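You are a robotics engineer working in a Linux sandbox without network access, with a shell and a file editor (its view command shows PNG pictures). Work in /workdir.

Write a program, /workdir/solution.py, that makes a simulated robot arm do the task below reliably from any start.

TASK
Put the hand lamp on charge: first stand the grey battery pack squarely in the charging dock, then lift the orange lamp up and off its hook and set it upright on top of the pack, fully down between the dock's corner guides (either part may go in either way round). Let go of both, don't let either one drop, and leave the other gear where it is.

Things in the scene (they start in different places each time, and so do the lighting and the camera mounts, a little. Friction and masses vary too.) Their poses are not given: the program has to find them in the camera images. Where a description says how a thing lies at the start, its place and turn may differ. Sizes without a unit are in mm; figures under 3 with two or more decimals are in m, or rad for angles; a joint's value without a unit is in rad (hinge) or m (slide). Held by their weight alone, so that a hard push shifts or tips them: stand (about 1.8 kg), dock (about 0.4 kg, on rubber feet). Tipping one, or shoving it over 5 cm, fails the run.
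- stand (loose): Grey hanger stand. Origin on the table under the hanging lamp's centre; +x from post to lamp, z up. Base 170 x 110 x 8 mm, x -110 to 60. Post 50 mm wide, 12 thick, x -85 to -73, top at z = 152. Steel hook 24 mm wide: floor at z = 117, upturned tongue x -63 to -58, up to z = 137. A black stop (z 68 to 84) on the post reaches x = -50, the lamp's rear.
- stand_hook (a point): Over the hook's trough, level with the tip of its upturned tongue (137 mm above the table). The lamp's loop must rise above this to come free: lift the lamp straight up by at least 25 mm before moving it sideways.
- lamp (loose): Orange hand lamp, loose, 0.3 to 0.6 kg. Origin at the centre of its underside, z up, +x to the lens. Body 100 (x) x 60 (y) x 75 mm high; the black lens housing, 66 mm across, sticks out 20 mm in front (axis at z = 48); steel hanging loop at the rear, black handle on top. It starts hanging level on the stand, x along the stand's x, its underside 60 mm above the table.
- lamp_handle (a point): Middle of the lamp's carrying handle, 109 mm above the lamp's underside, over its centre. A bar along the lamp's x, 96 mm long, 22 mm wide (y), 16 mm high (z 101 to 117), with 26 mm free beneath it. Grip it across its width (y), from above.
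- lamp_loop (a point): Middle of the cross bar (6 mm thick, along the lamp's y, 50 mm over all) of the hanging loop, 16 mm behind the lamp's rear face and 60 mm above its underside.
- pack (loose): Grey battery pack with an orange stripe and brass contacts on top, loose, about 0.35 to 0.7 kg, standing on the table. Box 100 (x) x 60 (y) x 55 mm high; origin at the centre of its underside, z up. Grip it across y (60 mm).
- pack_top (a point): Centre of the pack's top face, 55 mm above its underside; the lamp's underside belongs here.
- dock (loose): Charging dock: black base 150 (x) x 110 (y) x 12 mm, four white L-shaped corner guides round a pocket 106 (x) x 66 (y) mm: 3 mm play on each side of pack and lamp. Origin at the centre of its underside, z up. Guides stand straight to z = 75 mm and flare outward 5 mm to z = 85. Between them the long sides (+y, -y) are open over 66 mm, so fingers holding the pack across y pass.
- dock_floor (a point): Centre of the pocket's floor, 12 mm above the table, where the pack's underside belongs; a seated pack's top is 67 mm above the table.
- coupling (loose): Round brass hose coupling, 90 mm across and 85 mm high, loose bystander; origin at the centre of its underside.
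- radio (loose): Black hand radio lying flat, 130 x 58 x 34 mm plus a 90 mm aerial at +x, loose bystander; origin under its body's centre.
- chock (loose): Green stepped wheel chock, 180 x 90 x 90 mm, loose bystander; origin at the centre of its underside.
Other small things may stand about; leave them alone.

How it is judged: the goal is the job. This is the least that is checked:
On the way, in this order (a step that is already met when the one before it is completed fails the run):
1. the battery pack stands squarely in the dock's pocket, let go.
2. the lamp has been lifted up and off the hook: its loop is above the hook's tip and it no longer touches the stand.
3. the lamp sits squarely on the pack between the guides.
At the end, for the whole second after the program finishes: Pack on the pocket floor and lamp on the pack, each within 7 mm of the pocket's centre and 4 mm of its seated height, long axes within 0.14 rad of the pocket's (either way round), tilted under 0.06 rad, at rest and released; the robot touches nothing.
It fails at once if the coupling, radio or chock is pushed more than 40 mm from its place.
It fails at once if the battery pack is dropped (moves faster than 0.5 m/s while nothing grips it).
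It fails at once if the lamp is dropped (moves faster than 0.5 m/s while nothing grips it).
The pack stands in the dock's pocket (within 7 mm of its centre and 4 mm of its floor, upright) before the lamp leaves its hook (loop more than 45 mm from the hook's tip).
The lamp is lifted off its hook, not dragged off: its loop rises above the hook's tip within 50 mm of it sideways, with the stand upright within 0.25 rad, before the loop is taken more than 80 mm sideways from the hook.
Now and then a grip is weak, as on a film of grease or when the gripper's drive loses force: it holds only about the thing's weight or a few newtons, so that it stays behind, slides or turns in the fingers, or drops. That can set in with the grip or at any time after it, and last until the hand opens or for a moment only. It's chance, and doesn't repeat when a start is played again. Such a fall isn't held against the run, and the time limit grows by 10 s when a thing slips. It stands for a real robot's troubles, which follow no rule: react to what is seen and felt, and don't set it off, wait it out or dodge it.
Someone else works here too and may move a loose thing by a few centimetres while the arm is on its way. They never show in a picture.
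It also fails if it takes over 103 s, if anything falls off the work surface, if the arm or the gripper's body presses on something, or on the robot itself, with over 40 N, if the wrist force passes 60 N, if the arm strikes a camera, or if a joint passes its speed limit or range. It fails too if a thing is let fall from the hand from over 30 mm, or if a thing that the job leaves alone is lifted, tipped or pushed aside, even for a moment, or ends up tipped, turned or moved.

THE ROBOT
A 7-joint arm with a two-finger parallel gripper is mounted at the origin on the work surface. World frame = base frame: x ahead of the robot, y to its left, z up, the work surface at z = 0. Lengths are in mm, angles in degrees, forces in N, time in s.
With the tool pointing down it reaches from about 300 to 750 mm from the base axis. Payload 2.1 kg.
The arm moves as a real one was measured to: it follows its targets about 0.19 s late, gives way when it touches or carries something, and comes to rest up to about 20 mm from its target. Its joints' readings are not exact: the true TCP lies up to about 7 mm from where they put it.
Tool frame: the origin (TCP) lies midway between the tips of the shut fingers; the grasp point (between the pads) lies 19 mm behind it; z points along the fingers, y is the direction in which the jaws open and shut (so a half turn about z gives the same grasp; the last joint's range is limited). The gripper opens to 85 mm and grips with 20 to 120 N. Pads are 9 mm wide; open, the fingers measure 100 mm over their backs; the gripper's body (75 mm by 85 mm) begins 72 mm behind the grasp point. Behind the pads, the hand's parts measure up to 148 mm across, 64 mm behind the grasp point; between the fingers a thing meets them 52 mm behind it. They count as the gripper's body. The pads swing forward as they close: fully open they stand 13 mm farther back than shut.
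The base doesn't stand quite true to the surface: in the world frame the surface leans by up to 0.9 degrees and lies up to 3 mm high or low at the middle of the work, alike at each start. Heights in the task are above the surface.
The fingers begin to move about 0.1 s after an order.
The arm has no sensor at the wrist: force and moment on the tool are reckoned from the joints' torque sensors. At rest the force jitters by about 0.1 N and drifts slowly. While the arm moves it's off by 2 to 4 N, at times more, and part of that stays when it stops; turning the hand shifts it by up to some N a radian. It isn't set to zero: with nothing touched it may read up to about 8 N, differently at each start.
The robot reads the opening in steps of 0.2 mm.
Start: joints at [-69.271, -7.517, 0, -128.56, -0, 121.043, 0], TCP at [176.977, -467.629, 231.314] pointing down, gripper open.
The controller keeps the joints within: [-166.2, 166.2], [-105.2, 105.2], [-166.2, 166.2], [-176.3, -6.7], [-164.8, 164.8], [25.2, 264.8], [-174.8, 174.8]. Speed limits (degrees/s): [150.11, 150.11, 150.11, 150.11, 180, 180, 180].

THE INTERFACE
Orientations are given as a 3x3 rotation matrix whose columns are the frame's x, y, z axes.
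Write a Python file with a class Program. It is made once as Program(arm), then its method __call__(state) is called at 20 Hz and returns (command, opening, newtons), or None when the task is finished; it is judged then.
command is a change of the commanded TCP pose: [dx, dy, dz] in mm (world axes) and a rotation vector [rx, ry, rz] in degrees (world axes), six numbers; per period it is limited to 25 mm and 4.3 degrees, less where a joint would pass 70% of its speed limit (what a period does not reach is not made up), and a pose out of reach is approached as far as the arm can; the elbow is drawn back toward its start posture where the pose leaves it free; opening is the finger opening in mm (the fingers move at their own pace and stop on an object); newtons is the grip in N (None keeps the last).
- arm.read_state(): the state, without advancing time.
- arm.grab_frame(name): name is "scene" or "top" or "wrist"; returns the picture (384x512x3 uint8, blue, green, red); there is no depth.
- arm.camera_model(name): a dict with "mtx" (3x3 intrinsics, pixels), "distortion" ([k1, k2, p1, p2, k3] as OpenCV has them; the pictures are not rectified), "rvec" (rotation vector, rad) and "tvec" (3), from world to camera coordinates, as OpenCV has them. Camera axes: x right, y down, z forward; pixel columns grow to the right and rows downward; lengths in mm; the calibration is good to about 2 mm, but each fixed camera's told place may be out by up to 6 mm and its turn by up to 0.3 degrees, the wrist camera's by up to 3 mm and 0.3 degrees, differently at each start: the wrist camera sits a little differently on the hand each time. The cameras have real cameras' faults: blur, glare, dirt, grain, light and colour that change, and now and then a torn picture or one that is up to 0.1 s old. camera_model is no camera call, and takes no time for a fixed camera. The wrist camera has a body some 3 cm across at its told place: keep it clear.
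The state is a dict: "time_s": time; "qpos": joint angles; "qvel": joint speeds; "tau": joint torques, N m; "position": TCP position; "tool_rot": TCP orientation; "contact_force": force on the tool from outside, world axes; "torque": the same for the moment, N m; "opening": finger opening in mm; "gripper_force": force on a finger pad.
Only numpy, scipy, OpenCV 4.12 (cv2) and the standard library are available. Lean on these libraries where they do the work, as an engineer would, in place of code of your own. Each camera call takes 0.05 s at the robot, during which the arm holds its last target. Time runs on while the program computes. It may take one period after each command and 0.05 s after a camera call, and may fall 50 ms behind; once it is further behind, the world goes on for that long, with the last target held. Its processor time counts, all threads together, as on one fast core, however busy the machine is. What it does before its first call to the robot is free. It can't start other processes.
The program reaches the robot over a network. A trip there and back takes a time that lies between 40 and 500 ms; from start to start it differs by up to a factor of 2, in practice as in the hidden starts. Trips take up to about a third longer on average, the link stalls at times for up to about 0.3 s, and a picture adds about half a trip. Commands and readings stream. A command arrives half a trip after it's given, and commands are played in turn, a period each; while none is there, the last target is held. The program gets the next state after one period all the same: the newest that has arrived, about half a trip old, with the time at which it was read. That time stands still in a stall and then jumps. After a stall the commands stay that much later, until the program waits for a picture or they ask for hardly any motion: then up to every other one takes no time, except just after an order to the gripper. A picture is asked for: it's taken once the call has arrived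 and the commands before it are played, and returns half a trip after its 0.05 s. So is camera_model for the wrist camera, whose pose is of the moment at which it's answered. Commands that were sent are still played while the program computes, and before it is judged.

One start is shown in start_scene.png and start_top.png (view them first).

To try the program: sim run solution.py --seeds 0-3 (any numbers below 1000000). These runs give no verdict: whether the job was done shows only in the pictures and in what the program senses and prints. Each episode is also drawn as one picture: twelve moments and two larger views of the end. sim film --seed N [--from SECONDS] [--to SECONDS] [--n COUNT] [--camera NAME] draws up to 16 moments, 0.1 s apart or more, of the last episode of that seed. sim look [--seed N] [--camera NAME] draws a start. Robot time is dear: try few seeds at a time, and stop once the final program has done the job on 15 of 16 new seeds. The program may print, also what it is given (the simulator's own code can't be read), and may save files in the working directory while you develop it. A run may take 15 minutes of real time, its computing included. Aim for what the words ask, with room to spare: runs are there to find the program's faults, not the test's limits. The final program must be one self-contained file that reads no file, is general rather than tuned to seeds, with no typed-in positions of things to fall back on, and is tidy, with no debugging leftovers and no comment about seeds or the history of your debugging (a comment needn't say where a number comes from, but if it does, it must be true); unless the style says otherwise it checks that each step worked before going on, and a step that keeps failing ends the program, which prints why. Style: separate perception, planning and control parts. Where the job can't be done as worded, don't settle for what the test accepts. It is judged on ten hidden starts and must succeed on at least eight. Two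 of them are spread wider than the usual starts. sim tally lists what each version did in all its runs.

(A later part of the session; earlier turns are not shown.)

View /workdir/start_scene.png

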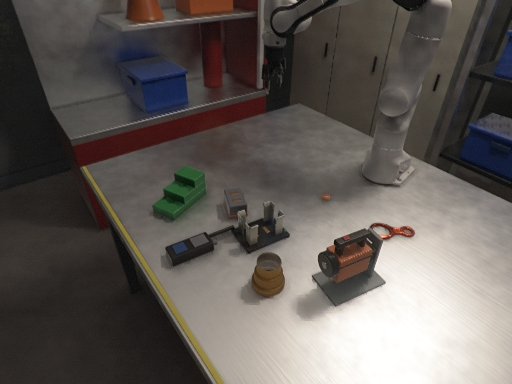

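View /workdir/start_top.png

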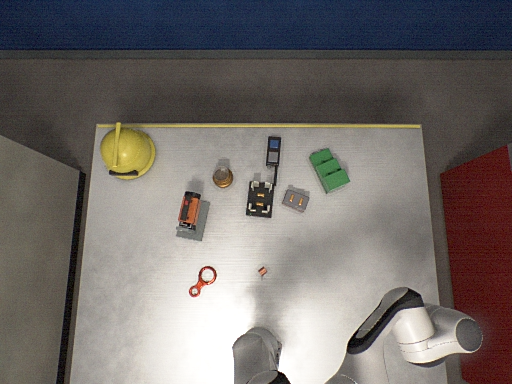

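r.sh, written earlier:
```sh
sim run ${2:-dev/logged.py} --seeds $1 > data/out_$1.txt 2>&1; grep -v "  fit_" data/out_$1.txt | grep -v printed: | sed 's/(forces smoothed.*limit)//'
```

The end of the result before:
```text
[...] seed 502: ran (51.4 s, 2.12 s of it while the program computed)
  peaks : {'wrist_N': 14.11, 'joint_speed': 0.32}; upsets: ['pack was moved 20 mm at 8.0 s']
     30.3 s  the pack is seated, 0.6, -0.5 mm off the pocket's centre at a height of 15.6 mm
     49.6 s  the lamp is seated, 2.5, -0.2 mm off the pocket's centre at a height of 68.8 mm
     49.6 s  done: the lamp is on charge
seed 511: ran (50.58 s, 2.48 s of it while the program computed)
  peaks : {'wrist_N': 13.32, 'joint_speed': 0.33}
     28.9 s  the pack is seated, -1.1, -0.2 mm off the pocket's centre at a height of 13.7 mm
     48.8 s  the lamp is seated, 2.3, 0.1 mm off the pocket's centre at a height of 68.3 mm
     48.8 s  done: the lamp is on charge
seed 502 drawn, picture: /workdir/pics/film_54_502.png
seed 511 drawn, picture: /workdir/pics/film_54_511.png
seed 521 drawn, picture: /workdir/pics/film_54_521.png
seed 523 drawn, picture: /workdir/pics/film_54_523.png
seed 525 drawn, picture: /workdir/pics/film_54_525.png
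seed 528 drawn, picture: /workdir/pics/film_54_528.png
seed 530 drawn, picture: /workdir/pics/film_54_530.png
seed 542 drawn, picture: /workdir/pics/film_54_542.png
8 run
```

```bash
cd /workdir; sim film --seed 542 --from 37.5 --to 49 --n 16 --camera wrist; python3 -c "
import cv2,numpy as np
im=[cv2.imread(f'pics/film_54_{s}.png') for s in (502,511,521,523,525,528,530,542)]
t=[np.hstack([i[700:1050,130:450],cv2.resize(i[40:225,60:260],(378,350)),cv2.resize(i[490:675,960:1160],(378,350))]) for i in im]
cv2.imwrite('m.png',np.vstack([np.hstack(t[i:i+2]) for i in range(0,8,2)]))"
```

View /workdir/pics/part_5_542.png

View /workdir/m.png

```text
picture: /workdir/pics/part_5_542.png
```

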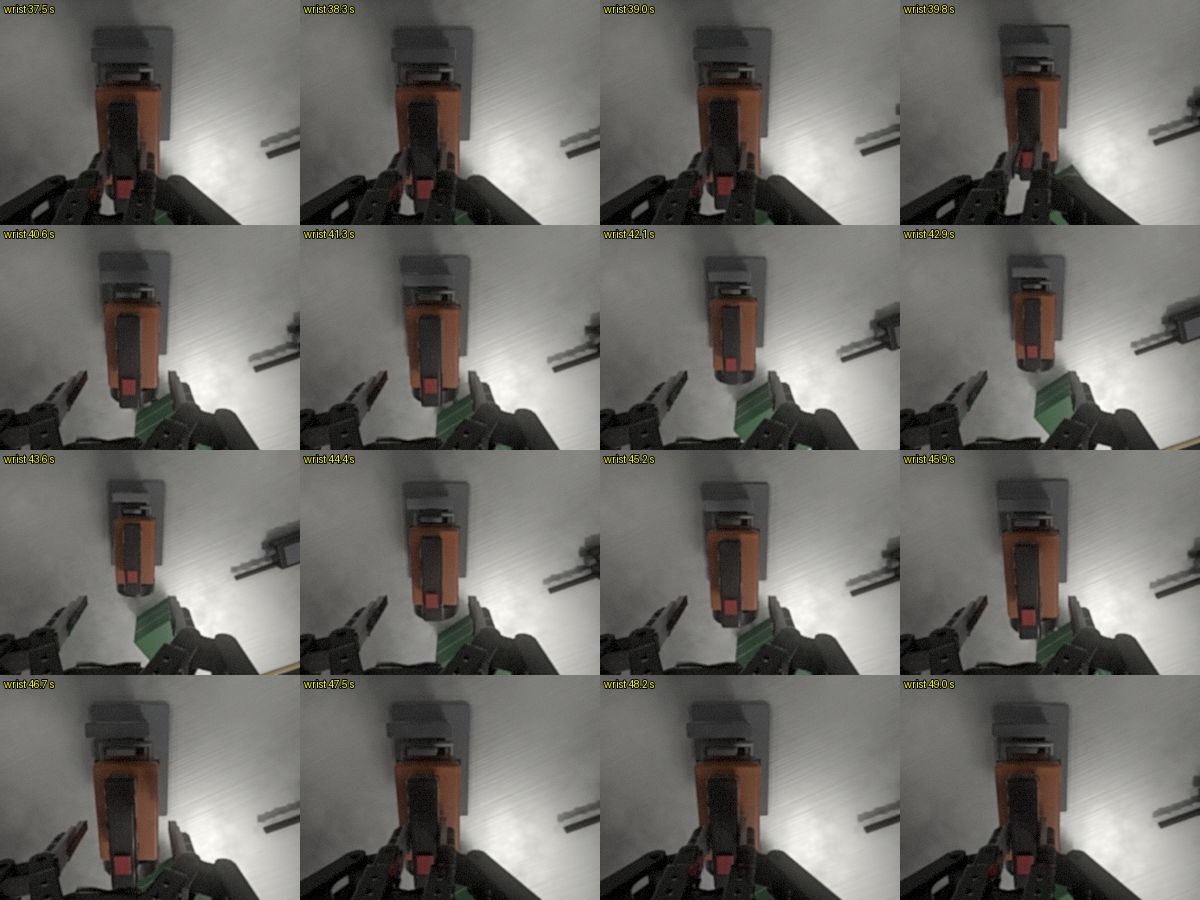

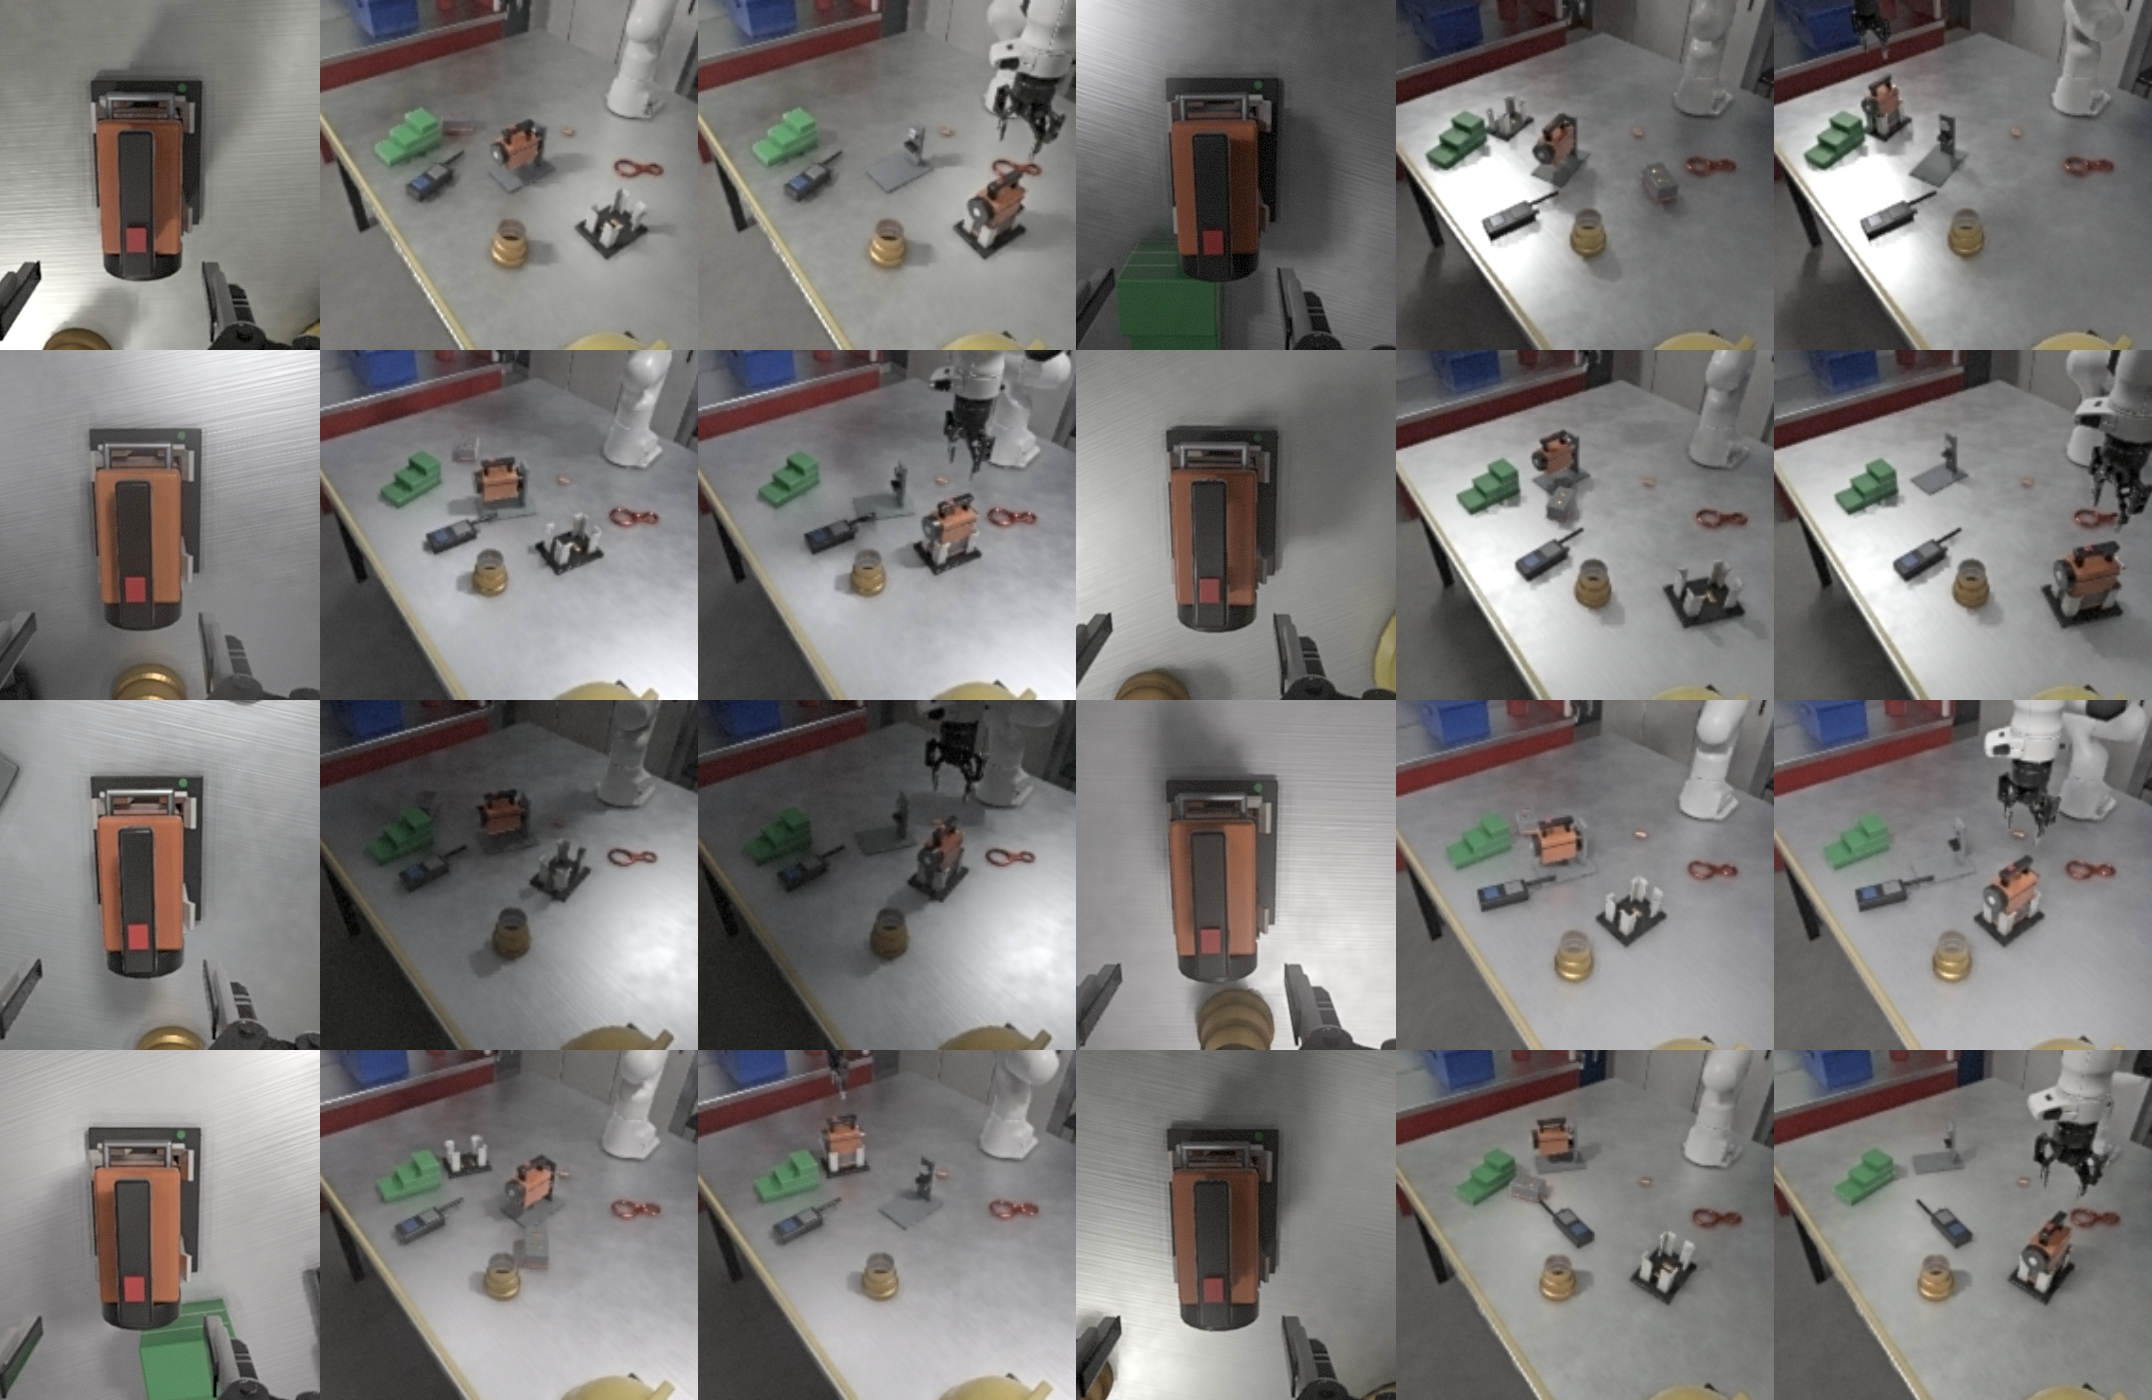

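```bash
cd /workdir; md5sum solution.py; sh r.sh 2000-2007 solution.py; python3 -c "
import cv2,numpy as np,glob
im=[cv2.imread(glob.glob(f'pics/film_*_{s}.png')[0]) for s in range(2000,2008)]
t=[np.hstack([i[700:1050,130:450],cv2.resize(i[40:225,60:260],(378,350)),cv2.resize(i[490:675,960:1160],(378,350))]) for i in im]
cv2.imwrite('m.png',np.vstack([np.hstack(t[i:i+2]) for i in range(0,8,2)]))"; sim tally | tail -25
```

View /workdir/m.png

```text
5d949d41edeff90a85b8c080994c2892  solution.py
seed 2000: ran (55.33 s, 2.2 s of it while the program computed)
  peaks : {'wrist_N': 13.32, 'joint_speed': 0.43}; upsets: ['pack was moved 18 mm at 2.6 s']
     32.4 s  the pack is seated, -1.2, -1.2 mm off the pocket's centre at a height of 13.8 mm
     53.5 s  the lamp is seated, 2.7, -0.8 mm off the pocket's centre at a height of 66.7 mm
     53.5 s  done: the lamp is on charge
seed 2001: ran (52.86 s, 2.49 s of it while the program computed)
  peaks : {'wrist_N': 9.48, 'joint_speed': 0.33}
     29.9 s  the pack is seated, -0.5, -1.3 mm off the pocket's centre at a height of 15.4 mm
     51.1 s  the lamp is seated, 1.9, -0.7 mm off the pocket's centre at a height of 70.1 mm
     51.1 s  done: the lamp is on charge
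seed 2002: ran (50.46 s, 2.13 s of it while the program computed)
  peaks : {'wrist_N': 10.27, 'joint_speed': 0.21}
     12.0 s  the grip on the pack is weak
     27.3 s  the pack is seated, 1.5, 2.3 mm off the pocket's centre at a height of 15.3 mm
     48.6 s  the lamp is seated, -2.2, -0.2 mm off the pocket's centre at a height of 69.4 mm
     48.6 s  done: the lamp is on charge
seed 2003: ran (48.21 s, 2.52 s of it while the program computed)
  peaks : {'wrist_N': 10.39, 'joint_speed': 0.47}
     26.9 s  the pack is seated, 0.1, -1.3 mm off the pocket's centre at a height of 15.9 mm
     46.4 s  the lamp is seated, 2.0, -1.1 mm off the pocket's centre at a height of 67.9 mm
     46.4 s  done: the lamp is on charge
seed 2004: ran (48.64 s, 1.85 s of it while the program computed)
  peaks : {'wrist_N': 12.84, 'joint_speed': 0.24}; upsets: ['pack was moved 35 mm at 3.6 s']
     24.8 s  the pack is seated, -2.0, -1.0 mm off the pocket's centre at a height of 15.8 mm
     46.8 s  the lamp is seated, 0.7, -1.0 mm off the pocket's centre at a height of 68.6 mm
     46.8 s  done: the lamp is on charge
seed 2005: ran (47.81 s, 2.55 s of it while the program computed)
  peaks : {'wrist_N': 11.18, 'joint_speed': 0.24}; upsets: ['pack was moved 27 mm at 8.2 s']
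     27.1 s  the pack is seated, -1.1, -1.9 mm off the pocket's centre at a height of 13.6 mm
     46.0 s  the lamp is seated, 3.4, -0.1 mm off the pocket's centre at a height of 67.0 mm
     46.0 s  done: the lamp is on charge
seed 2006: ran (47.8 s, 2.8 s of it while the program computed)
  peaks : {'wrist_N': 10.63, 'joint_speed': 0.34}; upsets: ['pack was moved 24 mm at 6.8 s']
     27.3 s  the pack is seated, -0.9, 2.8 mm off the pocket's centre at a height of 14.9 mm
     46.0 s  the lamp is seated, -2.6, -0.4 mm off the pocket's centre at a height of 68.1 mm
     46.0 s  done: the lamp is on charge
seed 2007: ran (66.86 s, 3.52 s of it while the program computed)
  peaks : {'wrist_N': 15.13, 'joint_speed': 0.35}; upsets: ['pack was moved 34 mm at 9.1 s']
     33.8 s  the pack is seated, -1.6, 2.1 mm off the pocket's centre at a height of 15.0 mm
     42.5 s  the lamp slides in the fingers
     44.2 s  lamp: put back, to be gripped anew
     64.9 s  the lamp is seated, -2.2, -0.8 mm off the pocket's centre at a height of 69.1 mm
     64.9 s  done: the lamp is on charge
seed 2000 drawn, picture: /workdir/pics/film_62_2000.png
seed 2001 drawn, picture: /workdir/pics/film_62_2001.png
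seed 2002 drawn, picture: /workdir/pics/film_62_2002.png
seed 2003 drawn, picture: /workdir/pics/film_62_2003.png
seed 2004 drawn, picture: /workdir/pics/film_62_2004.png
seed 2005 drawn, picture: /workdir/pics/film_62_2005.png
seed 2006 drawn, picture: /workdir/pics/film_62_2006.png
seed 2007 drawn, picture: /workdir/pics/film_62_2007.png
8 run
versions 1-3: 18 runs
version 4, dev/logged.py: 1 runs, on seeds 1; peak wrist force 11 N, highest fall 0 mm, largest shift of a thing to be left alone 0 mm
version 5, dev/logged.py: 4 runs, on seeds 2-5; peak wrist force 14 N, highest fall 0 mm, largest shift of a thing to be left alone 0 mm
version 6, dev/logged.py: 8 runs, on seeds 6-13; peak wrist force 15 N, highest fall 0 mm, largest shift of a thing to be left alone 0 mm
version 7, dev/inj_2.py: 1 runs, on seeds 2; peak wrist force 12 N, highest fall 93 mm, largest shift of a thing to be left alone 0 mm
version 8, dev/inj_10.py: 1 runs, on seeds 10; peak wrist force 12 N, highest fall 19 mm, largest shift of a thing to be left alone 0 mm
version 9, dev/inj_7.py: 1 runs, on seeds 7; peak wrist force 20 N, highest fall 24 mm, largest shift of a thing to be left alone 0 mm
version 10, dev/inj_11.py: 1 runs, on seeds 11; peak wrist force 10 N, highest fall 21 mm, largest shift of a thing to be left alone 0 mm
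version 11, dev/inj_15.py: 1 runs, on seeds 15; peak wrist force 13 N, highest fall 3 mm, largest shift of a thing to be left alone 0 mm
version 12, dev/inj_14.py: 1 runs, on seeds 14; peak wrist force 15 N, highest fall 0 mm, largest shift of a thing to be left alone 0 mm
version 13, solution.py: 8 runs, on seeds 100-107; peak wrist force 17 N, highest fall 0 mm, largest shift of a thing to be left alone 0 mm
version 14, dev/logged.py: 1 runs, on seeds 106; peak wrist force 13 N, highest fall 0 mm, largest shift of a thing to be left alone 0 mm
version 15, solution.py as it stands: 16 runs, on seeds 502,511,521,523,525,528,530,542,2000-2007; peak wrist force 15 N, highest fall 0 mm, largest shift of a thing to be left alone 0 mm
```

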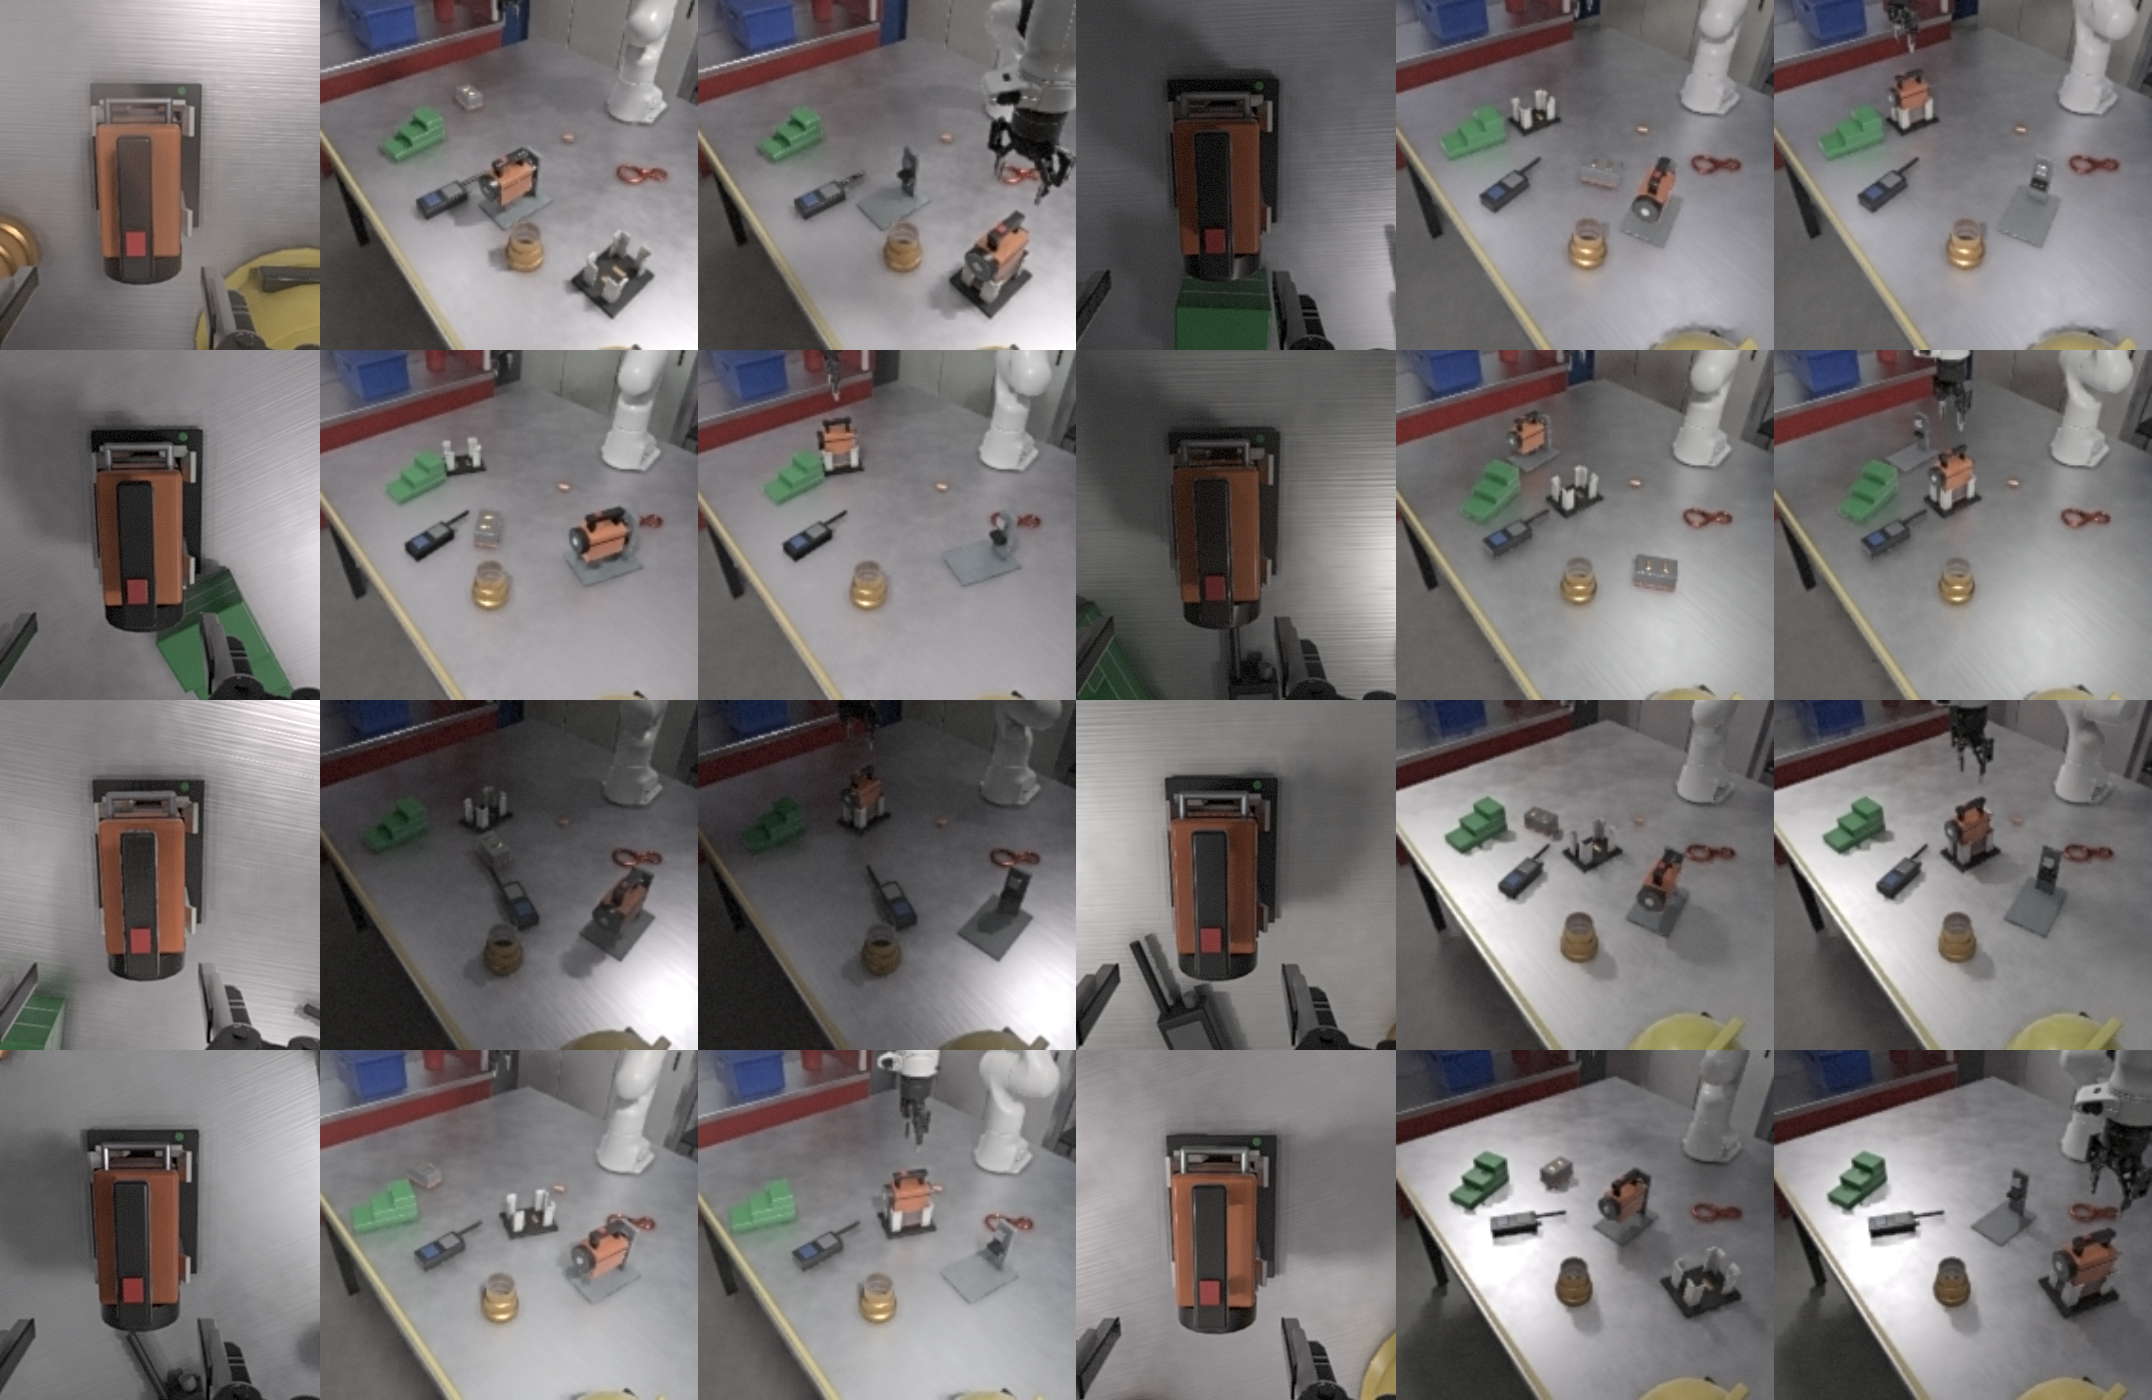

